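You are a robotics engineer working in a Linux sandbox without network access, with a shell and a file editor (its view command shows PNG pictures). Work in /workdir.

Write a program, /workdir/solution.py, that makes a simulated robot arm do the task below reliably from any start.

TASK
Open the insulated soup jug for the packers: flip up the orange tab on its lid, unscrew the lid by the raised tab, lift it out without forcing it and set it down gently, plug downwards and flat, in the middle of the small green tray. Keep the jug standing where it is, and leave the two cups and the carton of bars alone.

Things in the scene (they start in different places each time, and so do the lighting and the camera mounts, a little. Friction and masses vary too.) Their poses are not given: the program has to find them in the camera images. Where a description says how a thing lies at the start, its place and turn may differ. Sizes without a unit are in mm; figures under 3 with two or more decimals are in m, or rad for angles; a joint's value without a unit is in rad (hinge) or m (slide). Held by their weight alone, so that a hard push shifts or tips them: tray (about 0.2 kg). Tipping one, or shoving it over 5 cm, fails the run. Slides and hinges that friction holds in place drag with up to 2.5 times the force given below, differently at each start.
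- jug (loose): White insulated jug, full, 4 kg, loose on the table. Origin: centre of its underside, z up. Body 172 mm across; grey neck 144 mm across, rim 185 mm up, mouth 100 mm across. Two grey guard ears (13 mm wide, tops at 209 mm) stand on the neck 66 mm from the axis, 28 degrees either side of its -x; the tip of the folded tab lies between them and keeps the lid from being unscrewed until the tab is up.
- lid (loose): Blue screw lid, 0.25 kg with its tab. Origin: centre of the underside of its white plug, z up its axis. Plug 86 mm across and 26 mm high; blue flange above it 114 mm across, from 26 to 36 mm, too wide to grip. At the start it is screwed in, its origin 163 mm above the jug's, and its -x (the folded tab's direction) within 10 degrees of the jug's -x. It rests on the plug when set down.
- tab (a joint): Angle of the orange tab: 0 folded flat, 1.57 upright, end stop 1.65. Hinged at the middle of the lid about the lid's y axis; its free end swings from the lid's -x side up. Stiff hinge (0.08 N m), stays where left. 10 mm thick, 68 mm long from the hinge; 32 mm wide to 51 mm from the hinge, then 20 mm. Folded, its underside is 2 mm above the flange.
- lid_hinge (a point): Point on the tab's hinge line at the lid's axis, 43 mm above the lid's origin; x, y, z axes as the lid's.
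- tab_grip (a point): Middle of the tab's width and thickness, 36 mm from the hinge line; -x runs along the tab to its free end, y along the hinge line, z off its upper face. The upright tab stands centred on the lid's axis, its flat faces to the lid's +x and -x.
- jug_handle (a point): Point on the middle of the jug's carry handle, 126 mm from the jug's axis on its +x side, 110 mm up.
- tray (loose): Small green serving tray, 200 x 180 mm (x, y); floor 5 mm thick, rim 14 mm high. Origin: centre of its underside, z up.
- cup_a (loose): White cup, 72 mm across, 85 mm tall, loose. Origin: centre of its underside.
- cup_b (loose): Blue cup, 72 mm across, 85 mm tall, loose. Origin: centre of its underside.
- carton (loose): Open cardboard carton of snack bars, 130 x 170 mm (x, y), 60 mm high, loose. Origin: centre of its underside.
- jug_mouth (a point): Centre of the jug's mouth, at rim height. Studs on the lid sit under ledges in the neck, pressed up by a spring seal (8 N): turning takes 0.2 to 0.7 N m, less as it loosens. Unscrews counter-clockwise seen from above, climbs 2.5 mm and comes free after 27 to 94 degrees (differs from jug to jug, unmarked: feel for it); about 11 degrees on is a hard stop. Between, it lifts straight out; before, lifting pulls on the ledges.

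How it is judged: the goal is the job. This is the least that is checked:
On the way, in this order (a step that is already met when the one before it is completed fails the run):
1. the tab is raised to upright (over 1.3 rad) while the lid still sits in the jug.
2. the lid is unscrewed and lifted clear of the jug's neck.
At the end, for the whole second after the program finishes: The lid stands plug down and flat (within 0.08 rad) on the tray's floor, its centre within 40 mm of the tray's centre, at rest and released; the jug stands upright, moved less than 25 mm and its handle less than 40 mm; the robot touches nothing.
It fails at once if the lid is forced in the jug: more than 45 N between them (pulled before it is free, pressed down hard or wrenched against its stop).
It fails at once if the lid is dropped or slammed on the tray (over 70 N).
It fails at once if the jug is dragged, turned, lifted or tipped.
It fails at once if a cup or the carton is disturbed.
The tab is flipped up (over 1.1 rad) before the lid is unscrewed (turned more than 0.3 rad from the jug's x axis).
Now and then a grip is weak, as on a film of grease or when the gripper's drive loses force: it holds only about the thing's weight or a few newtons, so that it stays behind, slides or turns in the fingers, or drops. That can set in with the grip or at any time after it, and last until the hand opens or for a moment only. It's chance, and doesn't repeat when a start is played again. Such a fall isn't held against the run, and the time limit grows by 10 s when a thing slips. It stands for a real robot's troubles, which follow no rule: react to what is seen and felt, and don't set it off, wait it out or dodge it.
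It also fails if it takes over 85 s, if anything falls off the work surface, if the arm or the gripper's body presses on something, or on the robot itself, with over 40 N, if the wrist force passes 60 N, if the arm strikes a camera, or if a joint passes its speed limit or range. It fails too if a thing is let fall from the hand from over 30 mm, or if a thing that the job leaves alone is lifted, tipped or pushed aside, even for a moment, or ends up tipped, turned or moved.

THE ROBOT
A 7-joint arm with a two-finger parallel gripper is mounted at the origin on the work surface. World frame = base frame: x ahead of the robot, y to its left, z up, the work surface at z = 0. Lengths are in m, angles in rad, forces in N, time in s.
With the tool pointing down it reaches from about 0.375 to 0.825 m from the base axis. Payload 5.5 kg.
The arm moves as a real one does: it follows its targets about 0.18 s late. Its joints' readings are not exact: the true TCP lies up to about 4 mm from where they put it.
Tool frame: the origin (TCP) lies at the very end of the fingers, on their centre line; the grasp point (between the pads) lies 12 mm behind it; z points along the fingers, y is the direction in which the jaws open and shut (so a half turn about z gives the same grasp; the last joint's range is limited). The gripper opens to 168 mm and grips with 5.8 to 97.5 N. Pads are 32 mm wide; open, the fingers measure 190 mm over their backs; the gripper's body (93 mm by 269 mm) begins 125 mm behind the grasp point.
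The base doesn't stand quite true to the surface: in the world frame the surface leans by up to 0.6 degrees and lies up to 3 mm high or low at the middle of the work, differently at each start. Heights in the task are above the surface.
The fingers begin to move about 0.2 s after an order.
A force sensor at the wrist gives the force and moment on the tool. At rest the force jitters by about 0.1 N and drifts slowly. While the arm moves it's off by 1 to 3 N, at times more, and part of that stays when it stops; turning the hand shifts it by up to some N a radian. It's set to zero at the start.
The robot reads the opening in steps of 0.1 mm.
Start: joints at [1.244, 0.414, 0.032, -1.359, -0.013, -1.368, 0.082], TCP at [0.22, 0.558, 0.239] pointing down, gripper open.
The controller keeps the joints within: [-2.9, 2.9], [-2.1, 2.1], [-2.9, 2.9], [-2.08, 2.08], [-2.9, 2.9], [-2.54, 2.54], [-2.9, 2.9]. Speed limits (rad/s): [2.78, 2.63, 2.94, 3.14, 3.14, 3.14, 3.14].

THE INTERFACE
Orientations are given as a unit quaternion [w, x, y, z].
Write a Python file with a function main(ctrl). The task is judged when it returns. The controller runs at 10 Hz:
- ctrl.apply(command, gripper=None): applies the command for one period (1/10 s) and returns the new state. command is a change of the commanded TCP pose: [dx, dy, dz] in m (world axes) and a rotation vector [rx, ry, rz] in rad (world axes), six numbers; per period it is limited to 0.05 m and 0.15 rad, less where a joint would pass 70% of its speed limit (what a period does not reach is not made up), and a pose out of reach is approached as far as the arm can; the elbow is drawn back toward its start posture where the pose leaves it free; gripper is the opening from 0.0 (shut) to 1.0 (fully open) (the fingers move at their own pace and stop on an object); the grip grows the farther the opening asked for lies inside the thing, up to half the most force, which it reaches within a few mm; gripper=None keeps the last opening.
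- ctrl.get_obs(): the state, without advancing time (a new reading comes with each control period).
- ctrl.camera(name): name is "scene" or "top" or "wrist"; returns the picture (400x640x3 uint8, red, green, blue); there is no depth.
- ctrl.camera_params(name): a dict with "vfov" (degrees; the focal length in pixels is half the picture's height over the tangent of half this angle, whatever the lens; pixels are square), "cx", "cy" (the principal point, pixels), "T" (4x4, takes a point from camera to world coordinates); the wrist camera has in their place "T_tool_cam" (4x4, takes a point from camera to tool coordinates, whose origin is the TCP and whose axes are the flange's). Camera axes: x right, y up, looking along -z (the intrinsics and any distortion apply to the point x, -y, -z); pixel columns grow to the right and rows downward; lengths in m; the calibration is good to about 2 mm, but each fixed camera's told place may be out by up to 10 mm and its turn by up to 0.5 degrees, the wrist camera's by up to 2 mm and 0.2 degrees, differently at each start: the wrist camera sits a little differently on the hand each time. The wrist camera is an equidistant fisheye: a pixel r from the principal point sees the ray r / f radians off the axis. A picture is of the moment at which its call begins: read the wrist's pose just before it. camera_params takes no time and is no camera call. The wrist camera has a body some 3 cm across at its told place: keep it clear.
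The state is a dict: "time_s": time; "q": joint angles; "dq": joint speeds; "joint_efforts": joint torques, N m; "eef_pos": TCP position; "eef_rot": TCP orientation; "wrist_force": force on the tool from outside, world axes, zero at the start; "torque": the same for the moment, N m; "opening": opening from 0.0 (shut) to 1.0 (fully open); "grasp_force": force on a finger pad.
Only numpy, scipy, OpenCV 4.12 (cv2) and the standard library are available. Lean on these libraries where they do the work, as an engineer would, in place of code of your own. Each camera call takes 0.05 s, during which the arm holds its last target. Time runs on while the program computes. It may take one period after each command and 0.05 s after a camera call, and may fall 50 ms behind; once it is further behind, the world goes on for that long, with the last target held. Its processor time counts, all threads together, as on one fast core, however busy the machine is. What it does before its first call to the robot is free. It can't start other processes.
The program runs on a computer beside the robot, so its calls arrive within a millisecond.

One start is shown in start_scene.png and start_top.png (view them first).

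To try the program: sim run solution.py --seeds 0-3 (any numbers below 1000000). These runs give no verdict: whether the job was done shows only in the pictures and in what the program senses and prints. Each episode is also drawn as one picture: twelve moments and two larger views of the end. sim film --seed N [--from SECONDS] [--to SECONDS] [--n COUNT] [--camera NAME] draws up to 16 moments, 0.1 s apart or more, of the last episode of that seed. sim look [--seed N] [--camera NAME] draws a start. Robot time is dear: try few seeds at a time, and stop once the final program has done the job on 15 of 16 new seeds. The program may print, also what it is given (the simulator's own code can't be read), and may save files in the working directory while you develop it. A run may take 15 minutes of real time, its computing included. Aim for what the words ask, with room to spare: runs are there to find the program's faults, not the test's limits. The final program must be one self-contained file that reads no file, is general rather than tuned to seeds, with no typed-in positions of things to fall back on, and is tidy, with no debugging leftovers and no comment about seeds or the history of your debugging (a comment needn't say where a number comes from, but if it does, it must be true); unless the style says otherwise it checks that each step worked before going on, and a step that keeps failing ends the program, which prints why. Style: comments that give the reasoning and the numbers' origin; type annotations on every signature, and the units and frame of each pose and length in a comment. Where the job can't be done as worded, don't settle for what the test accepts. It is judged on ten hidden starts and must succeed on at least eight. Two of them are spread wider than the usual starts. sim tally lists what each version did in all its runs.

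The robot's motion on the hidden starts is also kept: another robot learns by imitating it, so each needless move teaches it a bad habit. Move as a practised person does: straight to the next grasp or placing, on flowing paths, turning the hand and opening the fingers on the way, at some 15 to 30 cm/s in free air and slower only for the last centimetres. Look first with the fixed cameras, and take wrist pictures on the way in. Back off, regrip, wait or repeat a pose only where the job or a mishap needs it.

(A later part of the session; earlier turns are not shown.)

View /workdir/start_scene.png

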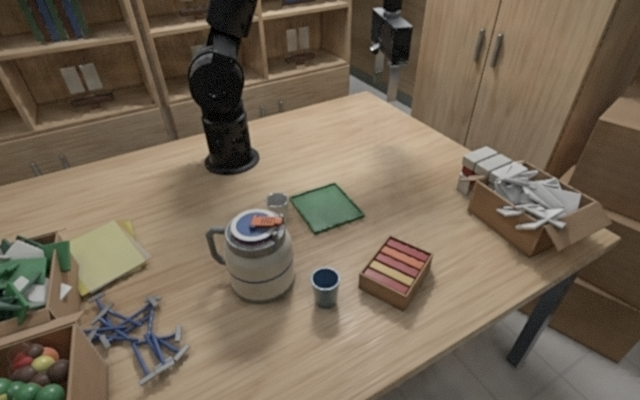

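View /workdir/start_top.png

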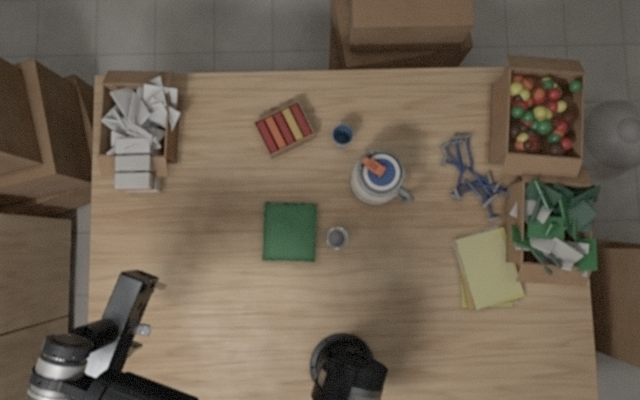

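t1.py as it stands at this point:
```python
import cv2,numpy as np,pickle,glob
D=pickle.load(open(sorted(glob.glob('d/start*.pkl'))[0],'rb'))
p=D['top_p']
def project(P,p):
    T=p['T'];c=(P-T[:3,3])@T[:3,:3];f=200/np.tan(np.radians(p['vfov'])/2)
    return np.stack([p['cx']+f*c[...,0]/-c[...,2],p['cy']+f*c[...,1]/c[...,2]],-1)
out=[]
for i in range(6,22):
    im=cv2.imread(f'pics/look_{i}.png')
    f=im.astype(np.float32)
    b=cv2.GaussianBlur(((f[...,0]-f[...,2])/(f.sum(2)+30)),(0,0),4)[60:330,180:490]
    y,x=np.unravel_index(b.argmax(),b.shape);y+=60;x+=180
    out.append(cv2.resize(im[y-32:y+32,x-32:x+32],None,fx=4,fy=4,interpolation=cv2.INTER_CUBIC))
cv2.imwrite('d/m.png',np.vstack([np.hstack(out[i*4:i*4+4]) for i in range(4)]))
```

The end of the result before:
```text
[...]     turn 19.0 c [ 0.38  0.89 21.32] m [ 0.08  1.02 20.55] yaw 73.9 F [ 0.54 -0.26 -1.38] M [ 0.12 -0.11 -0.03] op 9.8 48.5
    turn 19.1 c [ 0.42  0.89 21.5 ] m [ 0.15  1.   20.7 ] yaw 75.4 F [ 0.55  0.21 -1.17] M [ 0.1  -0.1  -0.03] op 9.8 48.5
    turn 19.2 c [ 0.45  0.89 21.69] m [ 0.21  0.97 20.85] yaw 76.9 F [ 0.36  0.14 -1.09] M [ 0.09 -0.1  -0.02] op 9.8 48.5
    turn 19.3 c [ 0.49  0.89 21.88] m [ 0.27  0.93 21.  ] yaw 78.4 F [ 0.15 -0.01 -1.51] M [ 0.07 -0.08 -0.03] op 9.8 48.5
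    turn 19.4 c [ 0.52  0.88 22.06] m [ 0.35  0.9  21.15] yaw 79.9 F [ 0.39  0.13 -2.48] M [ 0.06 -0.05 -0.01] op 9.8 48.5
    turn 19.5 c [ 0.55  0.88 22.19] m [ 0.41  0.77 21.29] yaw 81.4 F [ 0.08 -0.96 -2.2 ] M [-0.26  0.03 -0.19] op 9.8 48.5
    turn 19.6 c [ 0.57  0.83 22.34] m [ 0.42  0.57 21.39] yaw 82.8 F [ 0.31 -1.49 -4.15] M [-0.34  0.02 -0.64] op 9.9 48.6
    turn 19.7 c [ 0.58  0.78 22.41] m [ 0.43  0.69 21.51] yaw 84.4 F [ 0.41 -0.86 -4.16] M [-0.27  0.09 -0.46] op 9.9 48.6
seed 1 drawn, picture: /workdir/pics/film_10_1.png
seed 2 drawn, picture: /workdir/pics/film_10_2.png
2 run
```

```bash
cd /workdir; cat > solution.py <<'E'
"""Open the soup jug: flip up the tab, unscrew the lid by it, set the lid on the tray.

The hand points down throughout. It pinches the folded tab lightly by its edges and swings it
up, takes it by its flat faces, turns until the lid follows a light pull upwards, and carries
the lid to the tray. After a slip it lets go, looks where the lid is and goes on from there.

Units are m, rad, s and N. Points and poses are in the world frame unless a comment says
otherwise. A "pose" is [x, y, z, yaw] of the TCP, yaw being the heading of the tool's x axis.
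"""
from __future__ import annotations

from dataclasses import dataclass, replace
from typing import Any, Callable, Iterator, Sequence

import cv2
import numpy as np
from scipy.ndimage import gaussian_filter1d
from scipy.optimize import least_squares
from scipy.spatial.transform import Rotation

Array = np.ndarray
cv2.setNumThreads(1)

# The things, from the task's description (m).
LID_TOP_IN_JUG = 0.199  # flange top above the table: 163 + 36 mm
LID_HEIGHT = 0.036  # flange top above the plug's underside
HINGE_HEIGHT = 0.007  # above the flange top
TAB_LENGTH, TAB_WIDTH, TAB_THICKNESS = 0.068, 0.032, 0.010
JUG_HEIGHT, NECK_RADIUS = 0.209, 0.072  # height to the tops of the ears
THREAD_CLIMB = 0.0025
TRAY_SIZE, TRAY_FLOOR = (0.180, 0.200), 0.005
# Radii (m) of the white ring on the flange, measured in wrist pictures and scaled so that the
# height they give agrees with where the fingertips touch the flange.
RING_INNER, RING_OUTER = 0.0432, 0.0566

# The robot.
PERIOD, LAG = 0.1, 0.18  # s
FULL_OPENING = 0.168  # m
BODY_HALF = np.array([0.047, 0.135])  # m, the gripper's body along tool x and y
SENSOR_LEVER = 0.27  # m from the force sensor to the TCP: measured moment over side force
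WRIST_RANGE = np.radians(155)  # hand's yaw either side of the arm's heading; joint 7 allows 166
UP = np.array([0.0, 0.0, 1.0, 0.0])  # a pose's change per metre of rise
SPIN = np.array([0.0, 0.0, 0.0, 1.0])  # a pose's change per radian of yaw

# The grips. Heights (m) are of the fingertips above the flange.
PINCH_REACH = 0.032  # m from the hinge: as far out as the fingers can go and miss the ears
PINCH_HEIGHT = 0.003
PIVOT_RADIUS = 0.045  # m from the hinge: the tab pivots at the pads' outer corner
FLAT_HEIGHT = 0.018  # clears the ears (10 mm) and the hinge
FLAT_HEIGHT_ON_TABLE = 0.040  # keeps the gripper's body above the jug
STEEP = np.radians(55)  # from here, closing on the tab's faces pushes it upright
LONGEST_TURN = np.radians(110)  # the hard stop lies at 105 degrees at the most
ATTEMPTS = 5


class StepFailed(Exception):
    """A step did not work; the message says what was seen or felt."""


@dataclass(frozen=True)
class Lid:
    centre: Array  # m, world: middle of the flange's top face
    heading: float  # rad, world: the direction in which the folded tab points
    tab: float  # rad: 0 folded, pi/2 upright

    def point(self, along: float, height: float) -> Array:
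        """World point `along` m out in the tab's direction and `height` m above the flange."""
        return self.centre + [along * np.cos(self.heading), along * np.sin(self.heading), height]


def turn_about_z(angle: float) -> Array:
    return Rotation.from_euler("z", angle).as_matrix()


def smoothstep(share: float) -> float:
    return share * share * (3 - 2 * share)


# ---------------------------------------------------------------------------------- seeing


@dataclass(frozen=True)
class View:
    image: Array  # float RGB
    placement: Array  # 4x4, camera to world (or to tool, for the camera's own calibration)
    params: dict
    fisheye: bool

    def project(self, points: Array) -> Array:
        """Pixels (column, row) of points (..., 3)."""
        ray = (points - self.placement[:3, 3]) @ self.placement[:3, :3] * [1, -1, -1]
        side = np.hypot(ray[..., :1], ray[..., 1:2]) + 1e-12
        spread = np.arctan2(side, ray[..., 2:]) if self.fisheye else side / ray[..., 2:]
        focal = self.image.shape[0] / 2 / np.tan(np.radians(self.params["vfov"]) / 2)
        return focal * spread * ray[..., :2] / side + [self.params["cx"], self.params["cy"]]

    def colours(self, points: Array) -> Array:
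        """The picture's colours at a 2-D array of points (rows, columns, 3)."""
        return cv2.remap(self.image, self.project(points).astype(np.float32), None,
                         cv2.INTER_LINEAR)


MAP_CELL = 0.003  # m, about one pixel of the top camera
WORK_CENTRE, WORK_HALF = np.array([0.55, 0.0]), np.array([0.42, 0.62])  # m, covers the arm's reach


def plane_grid(centre: Array, half: Array, height: float) -> Array:
    """World points (x index, y index, 3) of a level map, `half` m either side of `centre`."""
    xs, ys = (c + np.arange(-h, h, MAP_CELL) for c, h in zip(centre[:2], half))
    return np.stack(np.meshgrid(xs, ys, [height], indexing="ij"), -1)[:, :, 0]


def lid_features(rgb: Array) -> Array:
    """Brightness and orange-minus-blue, which together set the lid apart from the blue cup."""
    return np.dstack([0.6 * rgb.mean(2), rgb[..., 0] - rgb[..., 2]]).astype(np.float32)


def lid_template(heading: float, tab: float) -> Array:
    """The lid from above, in map cells, in colours read off the top camera's pictures."""
    x, y = (np.mgrid[-19:20, -19:20] * MAP_CELL)
    along = x * np.cos(heading) + y * np.sin(heading)
    across = y * np.cos(heading) - x * np.sin(heading)
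    rgb = np.full((*x.shape, 3), 100.0)
    rgb[np.hypot(x, y) < RING_OUTER] = 170
    rgb[np.hypot(x, y) < RING_INNER] = (65, 75, 115)
    rgb[(along > -0.006) & (along < 0.01 + TAB_LENGTH * np.cos(tab))
        & (abs(across) < TAB_WIDTH / 2)] = (190, 115, 80)
    return cv2.GaussianBlur(lid_features(rgb), (0, 0), 0.8)


def match_lid(view: View, grid: Array, shapes: Sequence[tuple[float, float]]) -> tuple[float, Lid]:
    """Best correlation, and its lid, on a level map, over (heading, tab angle) shapes."""
    features = lid_features(view.colours(grid))
    found = []
    for heading, tab in shapes:
        template = lid_template(heading, tab)
        _, score, _, (column, row) = cv2.minMaxLoc(
            cv2.matchTemplate(features, template, cv2.TM_CCOEFF_NORMED))
        middle = len(template) // 2
        found.append((score, Lid(grid[row + middle, column + middle], heading, tab)))
    return max(found, key=lambda match: match[0])


def fit_edges(view: View, points: Array, normals: Array, tangents: Array,
              shade: Array, searches: Sequence[float]) -> tuple[Array, float]:
    """Shift (m) that lays model edge points onto the picture's edges, and the share that fit.

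    Each edge is sought within a search distance (m) along its normal, as the steepest rise of
    the colour weighted by `shade`; the searches narrow from one round to the next.
    """
    shift = np.zeros(3)
    rows = np.arange(len(points))
    for search in searches:
        steps = np.arange(-search, search, 0.0002)
        probes = (points + shift)[:, None] + normals[:, None] * steps[:, None]
        slope = gaussian_filter1d(view.colours(probes) @ shade, 4, axis=1, order=1, mode="nearest")
        edge = probes[rows, slope.argmax(1)]
        strong = slope.max(1) > 0.3 * np.percentile(slope.max(1), 70)
        seen = view.project(edge)
        along = view.project(edge + 1e-4 * tangents) - seen
        across = along[:, ::-1] * [1, -1] / np.linalg.norm(along, axis=1, keepdims=True)
        fit = least_squares(lambda s: ((view.project(points + s) - seen) * across).sum(1)[strong],
                            shift, loss="cauchy", f_scale=150 * search, x_scale=1e-3)
        shift = fit.x
    return shift, float((abs(fit.fun) < 1.0).sum() / len(points))


def fit_ring(view: View, guess: Array) -> tuple[Array, float]:
    """Centre of the flange's top from both edges of its white ring, and the share that fit."""
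    angles = np.radians(np.arange(0, 360, 5))
    out = np.column_stack([np.cos(angles), np.sin(angles), 0 * angles])
    normals = np.vstack([out, -out])  # both lead into the white
    points = guess + np.vstack([out * RING_INNER, out * RING_OUTER])
    shift, share = fit_edges(view, points, normals, np.cross(normals, [0, 0, 1]),
                             np.array([0.0, 1.0, 0.0]), (0.007, 0.004, 0.0025))
    return guess + shift, share


def fit_tab(view: View, centre: Array, headings: Sequence[float], tabs: Sequence[float]) -> Lid:
    """The heading and tab angle whose outline covers the most orange and the least else."""
    half, zoom = 110, 2  # pixels round the hinge; enlarged so that outlines fall between pixels
    hinge = centre + [0, 0, HINGE_HEIGHT]
    middle = view.project(hinge)
    patch = cv2.getRectSubPix(view.image, (2 * half + 1, 2 * half + 1), tuple(middle))
    # Red over green, as a share of the sum, is about 0.19 on the tab and under 0.12 on wood.
    orange = np.clip(((patch[..., 0] - patch[..., 1]) / (patch.sum(2) + 10) - 0.13) / 0.04, -1, 1)
    orange = cv2.resize(orange, None, fx=zoom, fy=zoom)
    # The tab's wide part and its tip; m, from the hinge: along, across, through the tab.
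    boxes = np.array([[(x, y, z) for x in span for y in (-width / 2, width / 2)
                       for z in (-TAB_THICKNESS / 2, TAB_THICKNESS / 2)]
                      for span, width in (((-0.005, 0.051), TAB_WIDTH), ((0.051, TAB_LENGTH), 0.02))])

    def cover(lid: Lid) -> float:
        corners = hinge + boxes @ Rotation.from_euler("yz", [-lid.tab, lid.heading]).as_matrix().T
        mask = np.zeros(orange.shape, np.uint8)
        for box in (view.project(corners) - middle + half + 0.5) * zoom - 0.5:
            cv2.fillConvexPoly(mask, cv2.convexHull(np.int32(box * 16)), 1, shift=4)
        return cv2.mean(orange, mask)[0] * cv2.countNonZero(mask)

    return max((Lid(centre, heading, tab) for heading in headings for tab in tabs), key=cover)


def find_tray(view: View) -> Array | None:
    """World x, y of the middle of the green patch that has the tray's size, if there is one."""
    grid = plane_grid(WORK_CENTRE, WORK_HALF, 0.01)  # between the tray's floor and its rim
    rgb = cv2.GaussianBlur(view.colours(grid), (0, 0), 1)
    green = (rgb[..., 1] - np.maximum(rgb[..., 0], rgb[..., 2])) / (rgb.sum(2) + 10) > 0.025
    best, least = None, 0.05  # m, summed error of the two sides
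    for outline in cv2.findContours(np.uint8(green), cv2.RETR_EXTERNAL, cv2.CHAIN_APPROX_SIMPLE)[0]:
        (column, row), sides, _ = cv2.minAreaRect(outline)
        error = abs(np.sort(sides) * MAP_CELL - TRAY_SIZE).sum()
        if error < least and cv2.contourArea(outline) > 0.6 * np.prod(sides):
            best, least = grid[0, 0, :2] + np.array([row, column]) * MAP_CELL, error
    return best


def calibrate_wrist_camera(image: Array, params: dict, opening: float) -> Array:
    """Camera-to-tool transform, corrected by where the picture shows the open pads.

    The told place is out by up to 2 mm, which matters when pinching a tab 10 mm thick.
    """
    rear, tip = -0.0144, -0.0024  # m, tool x and z of two pad edges: mean of 48 start pictures
    edges = []  # tool frame: point, normal leading off the pad, tangent
    for y in (-opening / 2, opening / 2):
        edges += [((x, y, tip), (0, 0, 1), (1, 0, 0)) for x in np.linspace(-0.011, 0.010, 12)]
        edges += [((rear, y, z), (-1, 0, 0), (0, 0, 1)) for z in np.linspace(-0.036, -0.008, 12)]
    points, normals, tangents = np.array(edges).transpose(1, 0, 2)
    # Seen from the camera the tip edge is foreshortened, so search across it sideways instead.
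    at_tip = normals[:, 2] > 0
    normals[at_tip] = np.outer(-np.sign(points[at_tip, 1]), [0, 1, 0])
    mount = np.array(params["T_tool_cam"], float)
    shift, share = fit_edges(View(image, mount, params, True), points, normals, tangents,
                             np.array([1.0, 0.0, -0.3]), (0.0045, 0.002))
    if share > 0.7 and np.linalg.norm(shift) < 0.004:
        mount[:3, 3] -= shift
    return mount


# ---------------------------------------------------------------------------------- moving


def plan_path(poses: Sequence[Array], speed: float = 0.26, speed_up: float = 0.5,
              slow_down: float = 0.25, blend: float = 0.07, end_speed: float = 0.0) -> Array:
    """One pose per period through `poses`, corners rounded from `blend` m before them.

    Legs are straight in radius and bearing about the base, so they never cut inside the arm's
    inner reach. Yaw counts as 0.2 m a radian, which keeps it within the controller's limit.
    Speeds are in m/s, their changes in m/s^2.
    """
    x, y, z, yaw = np.array(poses).T
    scale = np.array([1.0, np.hypot(x, y).mean(), 1.0, 0.2])
    knots = np.column_stack([np.hypot(x, y), np.arctan2(y, x), z, yaw]) * scale
    line = [knots[:1]]
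    share = np.linspace(0, 1, 20)[:, None]
    for before, corner, after in zip(knots, knots[1:], knots[2:]):
        entry, leave = (corner + (end - corner) * min(0.5, blend / (np.linalg.norm(end - corner) + 1e-9))
                        for end in (before, after))
        line.append((1 - share) ** 2 * entry + 2 * share * (1 - share) * corner + share ** 2 * leave)
    line = np.vstack(line + [knots[-1:]])
    distance = np.r_[0, np.cumsum(np.linalg.norm(np.diff(line, axis=0), axis=1) + 1e-9)]
    way = np.linspace(0, distance[-1], 1000)
    limit = np.minimum(speed, np.sqrt(np.minimum(
        2 * speed_up * way, end_speed ** 2 + 2 * slow_down * (way[-1] - way))))
    times = np.r_[0, np.cumsum(2 * np.diff(way) / (limit[1:] + limit[:-1]))]
    ticks = np.linspace(0, times[-1], int(np.ceil(times[-1] / PERIOD)) + 1)[1:]
    radius, bearing, z, yaw = (np.interp(np.interp(ticks, times, way), distance, column)
                               for column in (line / scale).T)
    return np.column_stack([radius * np.cos(bearing), radius * np.sin(bearing), z, yaw])


class Robot:
    """The controller, with absolute targets, tared forces and placed pictures."""

    def __init__(self, ctrl: Any) -> None:
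        self.ctrl = ctrl
        self.obs = ctrl.get_obs()
        x_axis = self.tool()[:3, 0]
        self.target = np.r_[self.position, np.arctan2(x_axis[1], x_axis[0])]  # commanded pose
        self.trail = [(self.obs["time_s"], *self.position)]  # recent times and commanded points
        self.shift = np.zeros(4)  # wanted correction to the path being followed
        self.tare()
        self.wrist_params = ctrl.camera_params("wrist")
        self.wrist_mount = calibrate_wrist_camera(np.float32(ctrl.camera("wrist")),
                                                  self.wrist_params, self.opening)

    @property
    def position(self) -> Array:
        return np.array(self.obs["eef_pos"])

    @property
    def opening(self) -> float:
        """Gap between the pads, m."""
        return self.obs["opening"] * FULL_OPENING

    @property
    def lift(self) -> float:
        """Upward force on the hand since the tare, N: negative when it pulls on something."""
        return self.obs["wrist_force"][2] - self.zero_force[2]

    @property
    def side_force(self) -> Array:
        """Level force on the fingertips as [x, y, 0, 0], N, from the far quieter moment."""
        moment = self.obs["torque"] - self.zero_torque
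        return np.array([-moment[1], moment[0], 0, 0]) / SENSOR_LEVER

    @property
    def drag(self) -> float:
        """Moment against a counter-clockwise turn, N m."""
        return self.zero_torque[2] - self.obs["torque"][2]

    def tare(self) -> None:
        self.zero_force = np.array(self.obs["wrist_force"])
        self.zero_torque = np.array(self.obs["torque"])

    def tool(self) -> Array:
        """4x4, tool to world, as measured."""
        transform = np.eye(4)
        transform[:3, :3] = Rotation.from_quat(np.roll(self.obs["eef_rot"], -1)).as_matrix()
        transform[:3, 3] = self.position
        return transform

    def fixed_view(self, name: str) -> View:
        params = self.ctrl.camera_params(name)
        return View(np.float32(self.ctrl.camera(name)), np.array(params["T"]), params, False)

    def wrist_view(self) -> View:
        self.obs = self.ctrl.get_obs()
        return View(np.float32(self.ctrl.camera("wrist")), self.tool() @ self.wrist_mount,
                    self.wrist_params, True)

    def step(self, pose: Array, opening: float | None = None) -> None:
        """Command a pose, and an opening (m) if given, for one period."""
        change = pose - self.target
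        self.obs = self.ctrl.apply([*change[:3], 0.0, 0.0, change[3]],
                                   None if opening is None else opening / FULL_OPENING)
        self.target = np.array(pose)

    def hold(self, periods: int, opening: float | None = None) -> None:
        for _ in range(periods):
            self.step(self.target, opening)

    def follow(self, path: Array, opening: float | None = None) -> Iterator[Array]:
        """Run along a path, yielding each planned pose, and ease in `shift` as it is changed."""
        self.shift, eased = np.zeros(4), np.zeros(4)
        for index, pose in enumerate(path):
            eased += (self.shift - eased) * max(0.45, 1 / (len(path) - index))
            self.step(pose + eased, opening if index == 0 else None)
            yield pose

    def move(self, path: Array, opening: float | None = None) -> None:
        for _ in self.follow(path, opening):
            pass

    def nearest_yaw(self, point: Array, yaw: float, room: float) -> float:
        """`yaw` or a half turn from it: the nearest that leaves `room` rad to turn at `point`."""
        bearing = np.arctan2(point[1], point[0])
        options = [option for option in yaw % np.pi + np.pi * np.arange(-3, 3)
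                   if -WRIST_RANGE <= option - bearing <= WRIST_RANGE - room]
        return min(options, key=lambda option: abs(option - self.target[3]))


# ---------------------------------------------------------------------------------- the job


class JugOpener:
    def __init__(self, ctrl: Any) -> None:
        self.robot = Robot(ctrl)
        self.lid, self.tray = self.survey()  # tray: world x, y of its middle
        self.surveyed = self.lid.centre  # where the fixed camera put the lid
        self.jug = self.lid.centre  # the lid's centre when screwed in
        self.untouched = True
        self.turned = False

    def survey(self) -> tuple[Lid, Array]:
        """The lid and the tray, both from one fixed camera so that they share its error."""
        grid = plane_grid(WORK_CENTRE, WORK_HALF, LID_TOP_IN_JUG)
        for name in ("top", "scene"):
            view = self.robot.fixed_view(name)
            score, lid = match_lid(view, grid, [(h, 0.0) for h in np.radians(np.arange(0, 360, 20))])
            tray = find_tray(view)
            if score > 0.65 and tray is not None:
                return fit_tab(view, lid.centre, lid.heading + np.radians(np.arange(-20, 21, 4)), [0.0]), tray
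        raise StepFailed("neither fixed camera shows both the lid and the tray")

    @property
    def table(self) -> float:
        """World z of the table at the jug."""
        return self.jug[2] - LID_TOP_IN_JUG

    @property
    def in_jug(self) -> bool:
        return bool(np.linalg.norm(self.lid.centre - self.jug) < 0.02)

    def refine_lid(self) -> None:
        """Update the lid's place and heading from a wrist picture."""
        view = self.robot.wrist_view()
        grid = plane_grid(self.lid.centre, np.full(2, 0.1), self.lid.centre[2])
        centre, share = fit_ring(view, match_lid(view, grid, [(self.lid.heading, self.lid.tab)])[1].centre)
        if share < 0.3:
            raise StepFailed("the wrist camera does not show the lid where it should be")
        self.lid = fit_tab(view, centre, self.lid.heading + np.radians(np.arange(-12, 12.1, 0.75)),
                           [self.lid.tab])
        if self.untouched:
            self.jug = centre

    def find_lid(self) -> None:
        """After a mishap: let go, rise clear and find the lid, in the jug or on the table."""
        robot = self.robot
        robot.hold(3, max(robot.opening, 0.06))
        clear = robot.target.copy()
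        clear[2] = max(clear[2], self.jug[2] + 0.09)
        robot.move(plan_path([robot.target, clear + 0.005 * UP], slow_down=0.5))
        robot.hold(3, 0.13)
        shapes = [(h, tab) for h in np.radians(np.arange(0, 360, 45)) for tab in (0.0, 1.3)]
        for name in ("wrist", "top", "scene"):
            view = robot.wrist_view() if name == "wrist" else robot.fixed_view(name)
            grids = (plane_grid(self.jug, np.full(2, 0.09), self.jug[2]),
                     plane_grid(WORK_CENTRE, WORK_HALF, self.table + LID_HEIGHT))
            fits = []
            for grid in grids:
                score, lid = match_lid(view, grid, shapes)
                centre, share = fit_ring(view, lid.centre)
                if score > 0.55 and share > 0.3:
                    fits.append((share, centre if name == "wrist" else lid.centre))
            if fits:
                centre = max(fits, key=lambda fit: fit[0])[1]
                rough = fit_tab(view, centre, np.radians(np.arange(0, 360, 10)),
                                np.radians(np.arange(0, 91, 15)))
                self.lid = fit_tab(view, centre, rough.heading + np.radians(np.arange(-10, 11, 2)),
                                   np.clip(rough.tab + np.radians(np.arange(-12, 13, 3)), 0, 1.65))
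                return
        raise StepFailed("no camera shows the lid lying plug down")

    def edge_grip(self) -> Array:
        """Pose with the pads either side of the tab's edges; deeper if it is partly raised."""
        tab = self.lid.tab
        point = self.lid.point(PINCH_REACH - PIVOT_RADIUS * (1 - np.cos(tab)),
                               PINCH_HEIGHT + max(0.0, PIVOT_RADIUS * np.sin(tab) - 0.008))
        # With this much room, the flat grip a quarter turn back has room for the longest turn.
        return np.r_[point, self.robot.nearest_yaw(point, self.lid.heading, LONGEST_TURN - np.pi / 2)]

    def flat_grip(self) -> Array:
        """Pose on the lid's axis with the pads facing the upright tab's flat faces."""
        point = self.lid.point(0.0, FLAT_HEIGHT if self.in_jug else FLAT_HEIGHT_ON_TABLE)
        return np.r_[point, self.robot.nearest_yaw(point, self.lid.heading + np.pi / 2,
                                                   LONGEST_TURN if self.in_jug else 0.0)]

    def flat_opening(self) -> float:
        """Opening (m) that clears the leaning tab's tip by 15 mm."""
        return 2 * (TAB_LENGTH * abs(np.cos(self.lid.tab)) + TAB_THICKNESS / 2 + 0.015)

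    def reach(self, grip: Callable[[], Array], opening: float) -> None:
        """Come down on a grip in one sweep, steered by two wrist pictures on the way."""
        robot = self.robot
        goal = grip()
        over = np.r_[goal[:2], self.jug[2] + 0.125, goal[3]]
        looks = [0.075, 0.035]  # m above the goal
        for pose in robot.follow(plan_path([robot.target, over, goal], slow_down=0.16), opening + 0.02):
            if looks and np.linalg.norm(pose[:3] - goal[:3]) < looks[0]:
                looks.pop(0)
                robot.tare()
                self.refine_lid()
                robot.shift = grip() - goal
                robot.shift[3] = (robot.shift[3] + np.pi / 2) % np.pi - np.pi / 2
                robot.gap = opening
            if len(looks) < 2 and robot.lift > 15:
                raise StepFailed("the fingers came down on something")

    def raise_tab(self) -> None:
        """Pinch the tab's edges lightly and lead it round the hinge; it pivots in the pads."""
        robot = self.robot
        pinch, stiffness = 10.0, 38e3  # N; N/m, measured: the grip's growth with the order
        order = TAB_WIDTH - pinch / stiffness
        robot.hold(2, order)
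        robot.tare()
        for waited in range(10):
            if robot.opening < TAB_WIDTH + 0.0003 and robot.obs["grasp_force"] > 5:
                break
            order -= 0.0001 * (waited > 3)
            robot.hold(1, order)
        else:
            raise StepFailed("the pinch on the tab is too weak")
        self.untouched = False
        first, last, periods = self.lid.tab, np.radians(82), 14
        across = np.r_[turn_about_z(self.lid.heading)[:, 1], 0.0]
        start, give = robot.target, 0.0
        for period in range(1, periods + 1):
            angle = first + (last - first) * smoothstep(period / periods)
            arc = self.lid.point(PIVOT_RADIUS * (np.cos(angle) - np.cos(first)),
                                 PIVOT_RADIUS * (np.sin(angle) - np.sin(first))) - self.lid.centre
            give += 4e-5 * (robot.side_force @ across)  # m per N: yield along the hinge
            order += np.clip(0.2 * (robot.obs["grasp_force"] - pinch) / stiffness, -3e-5, 3e-5)
            robot.step(start + np.r_[arc, 0.0] + give * across, order)
            # About 15 N at the lid's height would tip the jug.
            if np.linalg.norm(robot.side_force) > 13 or robot.lift < -25:
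                raise StepFailed("the tab resists being raised")
            # The pads can hold the tab's wide part this high only if the tab is steep.
            height = robot.position[2] - self.lid.centre[2]
            if robot.obs["grasp_force"] < 1.5 and height < PIVOT_RADIUS * np.sin(STEEP) + 0.005:
                raise StepFailed("the tab slid out of the pinch")
        self.lid = replace(self.lid, tab=STEEP)

    def turn_to_flats(self) -> None:
        """Open and swivel a quarter turn round the raised tab, sinking to the flat grip."""
        robot = self.robot
        robot.hold(2, self.flat_opening())
        robot.move(plan_path([robot.target, self.flat_grip()], speed=0.28, speed_up=0.6, slow_down=0.6))

    def clamp(self, thickness: float) -> None:
        """Close with full force on the tab, `thickness` m between the pads."""
        robot = self.robot
        robot.hold(2, thickness - 0.005)
        robot.tare()  # the arm has caught up, and the fingers only now begin to move
        for _ in range(10):
            robot.hold(1)
            if robot.obs["grasp_force"] > 25 and abs(robot.opening - thickness) < 0.0015:
                self.thickness = thickness
                return
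        raise StepFailed(f"no firm grip on the tab: {robot.obs['grasp_force']:.0f} N "
                         f"at {robot.opening * 1000:.1f} mm")

    def unscrew(self) -> None:
        """Turn while drawing the lid gently upwards, until it rises past the thread's climb.

        The jug turns on the table at about 0.6 N m, so the hard stop must not be the signal.
        The ledges are level at first and climb only over their last 20 degrees or so: the turn
        is brisk until the lid starts to rise, and then goes on only as far as the ledges hold.
        """
        robot = self.robot
        resumed, self.turned = self.turned, True  # a resumed turn may be anywhere on the thread
        rising = resumed
        start_yaw, level = robot.target[3], robot.position[2]
        drags: list[float] = []
        for _ in range(150):
            climb = robot.position[2] - level
            # Pulling adds friction, so pull hard enough to outdo the lid's weight only at the end.
            slack = robot.lift + (7.0 if rising else 1.5)  # N short of the wanted pull
            held = slack < 2.0
            rising = rising or climb > 0.0005
            if climb > THREAD_CLIMB + 0.0013 and not held:
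                return
            if robot.opening > TAB_THICKNESS + 0.003 or robot.obs["grasp_force"] < 15:
                raise StepFailed("the grip gave way in the turn")
            if robot.target[3] - start_yaw > LONGEST_TURN:
                break
            drags.append(robot.drag)
            if len(drags) > 6 and drags[-1] > max(drags[-5:-2]) + 0.25:
                turn, resumed, rising = -9.0, True, True  # the hard stop: back into the free gap
                drags.clear()
            elif not rising:
                turn = 3.0 if held else 2.0  # degrees a period
            elif held or (climb < THREAD_CLIMB - 0.0005 and not resumed):
                turn = 1.7
            else:
                turn = 0.0 if resumed else 0.6
            # The gains (m per N) suit the measured 25 N/mm against the ledges and the arm's lag.
            rise = np.clip(2.5e-5 * slack + 1e-4 * max(0.0, slack - 2.0), -0.0004, 0.0004)
            robot.step(robot.target + 3e-5 * robot.side_force + rise * UP + np.radians(turn) * SPIN)
        raise StepFailed("the lid did not come free")

    def lid_in_hand(self, expected: Array) -> Array:
        """The held lid's centre relative to the TCP (m, world axes); it may have slid down."""
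        view, tcp = self.robot.wrist_view(), self.robot.position
        for slid in (0.0, 0.015, 0.03, 0.045):
            centre, share = fit_ring(view, tcp + expected - [0, 0, slid])
            if share > 0.35:
                return centre - tcp
        raise StepFailed("the lid is not in the hand")

    def placing_yaw(self, spot: Array) -> float:
        """The yaw nearest the present one at which the gripper's body misses the jug's neck."""
        yaws = np.arctan2(spot[1], spot[0]) + np.linspace(-WRIST_RANGE, WRIST_RANGE, 156)
        jug = Rotation.from_euler("z", -yaws).apply(np.r_[self.jug[:2] - spot, 0.0])[:, :2]
        gap = np.linalg.norm(np.maximum(abs(jug) - BODY_HALF, 0), axis=1) - NECK_RADIUS
        return yaws[np.argmin(abs(yaws - self.robot.target[3]) + 100 * np.maximum(0.03 - gap, 0))]

    def carry(self) -> None:
        """Lift the lid straight out, sweep it over to the tray and slow to just above its floor."""
        robot = self.robot
        start = robot.target
        hang = self.lid.centre - robot.position  # m, world axes: the lid's centre from the TCP
        if self.in_jug:
            hang = np.array([0.0, 0.0, -FLAT_HEIGHT])
        # The wrist camera has shown the fixed camera's error at the jug; the tray shares it.
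        spot = self.tray + (self.jug - self.surveyed)[:2]
        yaw = self.placing_yaw(spot)
        hang_there = turn_about_z(yaw - start[3]) @ hang
        # Stop 8 mm short: the table leans by up to 4 mm between jug and tray.
        goal = np.r_[np.r_[spot, self.table + TRAY_FLOOR + LID_HEIGHT + 0.008] - hang_there, yaw]
        top = self.table + JUG_HEIGHT + 0.045 + LID_HEIGHT - hang[2]
        path = plan_path([start, np.r_[start[:2], top, start[3]], np.r_[goal[:2], top, yaw], goal],
                         speed_up=0.15, end_speed=0.012)
        lifted = looked = False
        for pose in robot.follow(path):
            if robot.opening < self.thickness - 0.003:
                raise StepFailed("the lid slid out of the fingers")
            if not lifted and robot.lift < -14:
                robot.step(start)
                raise StepFailed("the lid is still caught")
            if not lifted and robot.position[2] > start[2] + 0.012:
                lifted = True
                if self.lid_in_hand(hang)[2] < hang[2] - 0.006:
                    robot.move(plan_path([robot.target, start]))
                    raise StepFailed("the lid stays behind")
            if not looked and np.linalg.norm(pose[:3] - goal[:3]) < 0.09:
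                looked = True
                robot.shift = np.r_[hang_there - self.lid_in_hand(hang_there), 0.0]

    def set_down(self) -> None:
        """Sink until the tray takes the weight, let go, rise clear and check where the lid is."""
        robot = self.robot
        hanging = [robot.lift]
        for _ in range(30):
            robot.step(robot.target - 0.0012 * UP)
            if robot.lift > np.median(hanging) + 3.5:
                break
            hanging.append(robot.lift)
        else:
            raise StepFailed("the lid did not meet the tray")
        robot.step(np.r_[robot.target[:2], robot.position[2], robot.target[3]], self.thickness + 0.035)
        robot.hold(2)
        robot.move(plan_path([robot.target, robot.target + 0.085 * UP], slow_down=0.5))
        view = robot.wrist_view()
        spot = np.r_[self.tray + (self.jug - self.surveyed)[:2], self.table + TRAY_FLOOR + LID_HEIGHT]
        _, lid = match_lid(view, plane_grid(spot, np.full(2, 0.1), spot[2]), [(0.0, np.pi / 2)])
        centre, share = fit_ring(view, lid.centre)
        if share < 0.3 or np.linalg.norm(centre - spot) > 0.02:
            raise StepFailed("the lid does not stand in the middle of the tray")

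    def attempt(self) -> None:
        """The rest of the job, from the state in which the lid was last seen."""
        if self.lid.tab >= STEEP:
            self.reach(self.flat_grip, self.flat_opening())
            self.clamp(TAB_THICKNESS)
        else:
            self.reach(self.edge_grip, TAB_WIDTH + 0.010)
            if self.in_jug:
                self.raise_tab()
                self.turn_to_flats()
                self.clamp(TAB_THICKNESS)
            else:
                self.clamp(TAB_WIDTH)  # a loose lid would tip before its stiff tab swung up
        if self.in_jug:
            self.unscrew()
        self.carry()
        self.set_down()

    def run(self) -> None:
        for attempt in range(1, ATTEMPTS + 1):
            try:
                self.attempt()
                return
            except StepFailed as reason:
                print(f"attempt {attempt}, {self.robot.obs['time_s']:.1f} s: {reason}")
            self.find_lid()
        raise StepFailed(f"{ATTEMPTS} attempts failed")


def main(ctrl: Any) -> None:
    try:
        JugOpener(ctrl).run()
        print("done: the lid stands on the tray")
    except StepFailed as reason:
        print(f"stopped: {reason}")
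E
python3 - <<'E'
s=open('/workdir/solution.py').read()
s=s.replace('''        self.trail = [(self.obs["time_s"], *self.position)]  # recent times and commanded points
''','''        self.gap = self.opening  # m, commanded opening
''')
s=s.replace('''        change = pose - self.target
        self.obs = self.ctrl.apply([*change[:3], 0.0, 0.0, change[3]],
                                   None if opening is None else opening / FULL_OPENING)
''','''        change = pose - self.target
        self.gap = self.gap if opening is None else opening
        self.obs = self.ctrl.apply([*change[:3], 0.0, 0.0, change[3]], self.gap / FULL_OPENING)
''')
open('/workdir/solution.py','w').write(s)
E
cat > t7.py <<'E'
from solution import *
import pickle,glob,time,lib
np.set_printoptions(precision=2,suppress=True)
wp=pickle.load(open(sorted(glob.glob('d/e1*'))[0],'rb'))['wp'];A=[]
for f in open('d/wl.txt').read().split():
    im=cv2.imread(f)[...,::-1]
    d=(wp['T_tool_cam']-calibrate_wrist_camera(np.float32(im),wp,.168))[:3,3];A.append(np.r_[d,d-lib.calib(im,wp)[0]]*1e3)
print(np.mean(A,0),np.std(A,0),abs(np.array(A)).max(0))
for f in sorted(glob.glob('d/e1*')):
    D=pickle.load(open(f,'rb'));x,y,a=D['est']
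    for o,im in D['pics']:
        t=time.time();v=View(np.float32(im),lib.camT(o,wp),wp,True)
        sc,l=match_lid(v,plane_grid(np.array([x,y]),np.full(2,.1),.199),[(a,0)]);c,sh=fit_ring(v,l.centre)
        l=fit_tab(v,c,a+np.radians(np.arange(-12,12.1,.75)),[0]);t=time.time()-t
        print(round(sc,2),round(sh,2),c*1e3,np.degrees(l.heading).round(2),lib.fit(im,v.placement,wp,[*c,l.heading])*[1e3,1e3,1e3,57.296],round(t,3))
p=D['top_p']
for i in range(6,22):
    t=time.time();v=View(np.float32(cv2.imread(f'pics/look_{i}.png')[...,::-1]),p['T'],p,False)
    sc,l=match_lid(v,plane_grid(WORK_CENTRE,WORK_HALF,.199),[(h,0) for h in np.radians(np.arange(0,360,20))])
    l=fit_tab(v,l.centre,l.heading+np.radians(np.arange(-20,21,4)),[0]);tr=find_tray(v)
    print(round(sc,2),l.centre,np.degrees(l.heading).round(),tr,np.linalg.norm(tr-l.centre[:2]).round(3),round(time.time()-t,2))
E
python3 t7.py
```

```text
[ 0.06 -0.31 -0.06  0.03  0.    0.  ] [0.94 0.78 0.9  0.06 0.02 0.04] [2.13 2.06 1.67 0.25 0.08 0.11]
0.89 0.9 [587.59 187.64 203.34] 70.75 [587.64 187.93 201.12  73.23] 0.018
0.89 0.9 [587.57 187.7  203.38] 70.75 [587.62 188.   201.24  73.32] 0.013
0.87 0.91 [587.4  187.79 202.97] 72.25 [587.4  188.13 201.55  73.32] 0.013
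0.86 0.88 [587.41 187.82 203.28] 72.25 [587.37 188.13 201.52  73.38] 0.014
0.81 0.81 [587.29 187.97 202.8 ] 73.0 [587.29 188.28 201.28  73.27] 0.014
0.87 0.82 [ 538.42 -130.93  199.48] 267.0 [ 538.41 -130.61  197.62  267.02] 0.013
0.86 0.78 [ 538.45 -130.81  199.36] 267.75 [ 538.47 -130.53  197.92  267.04] 0.013
0.84 0.72 [ 538.52 -130.61  199.5 ] 267.75 [ 538.44 -130.4   198.18  266.86] 0.013
0.82 0.7 [ 538.62 -130.41  199.19] 267.0 [ 538.49 -130.3   198.17  266.83] 0.013
0.79 0.6 [ 538.57 -130.07  199.04] 267.0 [ 538.46 -129.6   197.52  266.76] 0.013
0.91 0.92 [479.86 185.56 199.39] 178.5 [479.5  185.51 197.3  176.44] 0.013
0.91 0.9 [479.89 185.71 199.16] 178.5 [479.45 185.65 197.19 176.65] 0.012
0.89 0.88 [479.66 185.85 199.38] 177.75 [479.24 185.77 197.49 176.37] 0.012
0.88 0.84 [479.68 185.92 199.93] 177.0 [479.2  185.81 197.87 176.37] 0.013
0.81 0.8 [479.53 186.02 199.49] 177.0 [479.15 185.98 197.63 176.67] 0.014
0.89 [0.6 0.2 0.2] 72.0 [ 0.56 -0.09] 0.288 0.19
0.88 [ 0.55 -0.13  0.2 ] 268.0 [0.63 0.09] 0.24 0.19
0.89 [0.49 0.19 0.2 ] 184.0 [ 0.63 -0.2 ] 0.415 0.19
0.87 [ 0.58 -0.09  0.2 ] 96.0 [0.56 0.2 ] 0.293 0.18
0.92 [0.55 0.11 0.2 ] 204.0 [ 0.5 -0.3] 0.41 0.19
0.88 [ 0.53 -0.21  0.2 ] 52.0 [0.51 0.28] 0.481 0.19
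0.89 [0.55 0.2  0.2 ] 336.0 [ 0.51 -0.09] 0.292 0.19
0.89 [ 0.4  -0.29  0.2 ] 200.0 [0.47 0.15] 0.444 0.19
0.92 [0.49 0.2  0.2 ] 280.0 [ 0.62 -0.07] 0.302 0.19
0.91 [ 0.56 -0.1   0.2 ] 92.0 [0.45 0.09] 0.217 0.19
0.91 [0.68 0.21 0.2 ] 56.0 [ 0.53 -0.16] 0.408 0.19
0.87 [0.39 0.26 0.2 ] 124.0 [ 0.42 -0.16] 0.426 0.19
0.9 [ 0.55 -0.22  0.2 ] 88.0 [0.43 0.28] 0.511 0.2
0.9 [ 0.59 -0.23  0.2 ] -8.0 [0.67 0.24] 0.47 0.2
0.89 [ 0.68 -0.13  0.2 ] 24.0 [0.54 0.25] 0.408 0.2
0.9 [0.45 0.15 0.2 ] 128.0 [ 0.53 -0.13] 0.289 0.2
```

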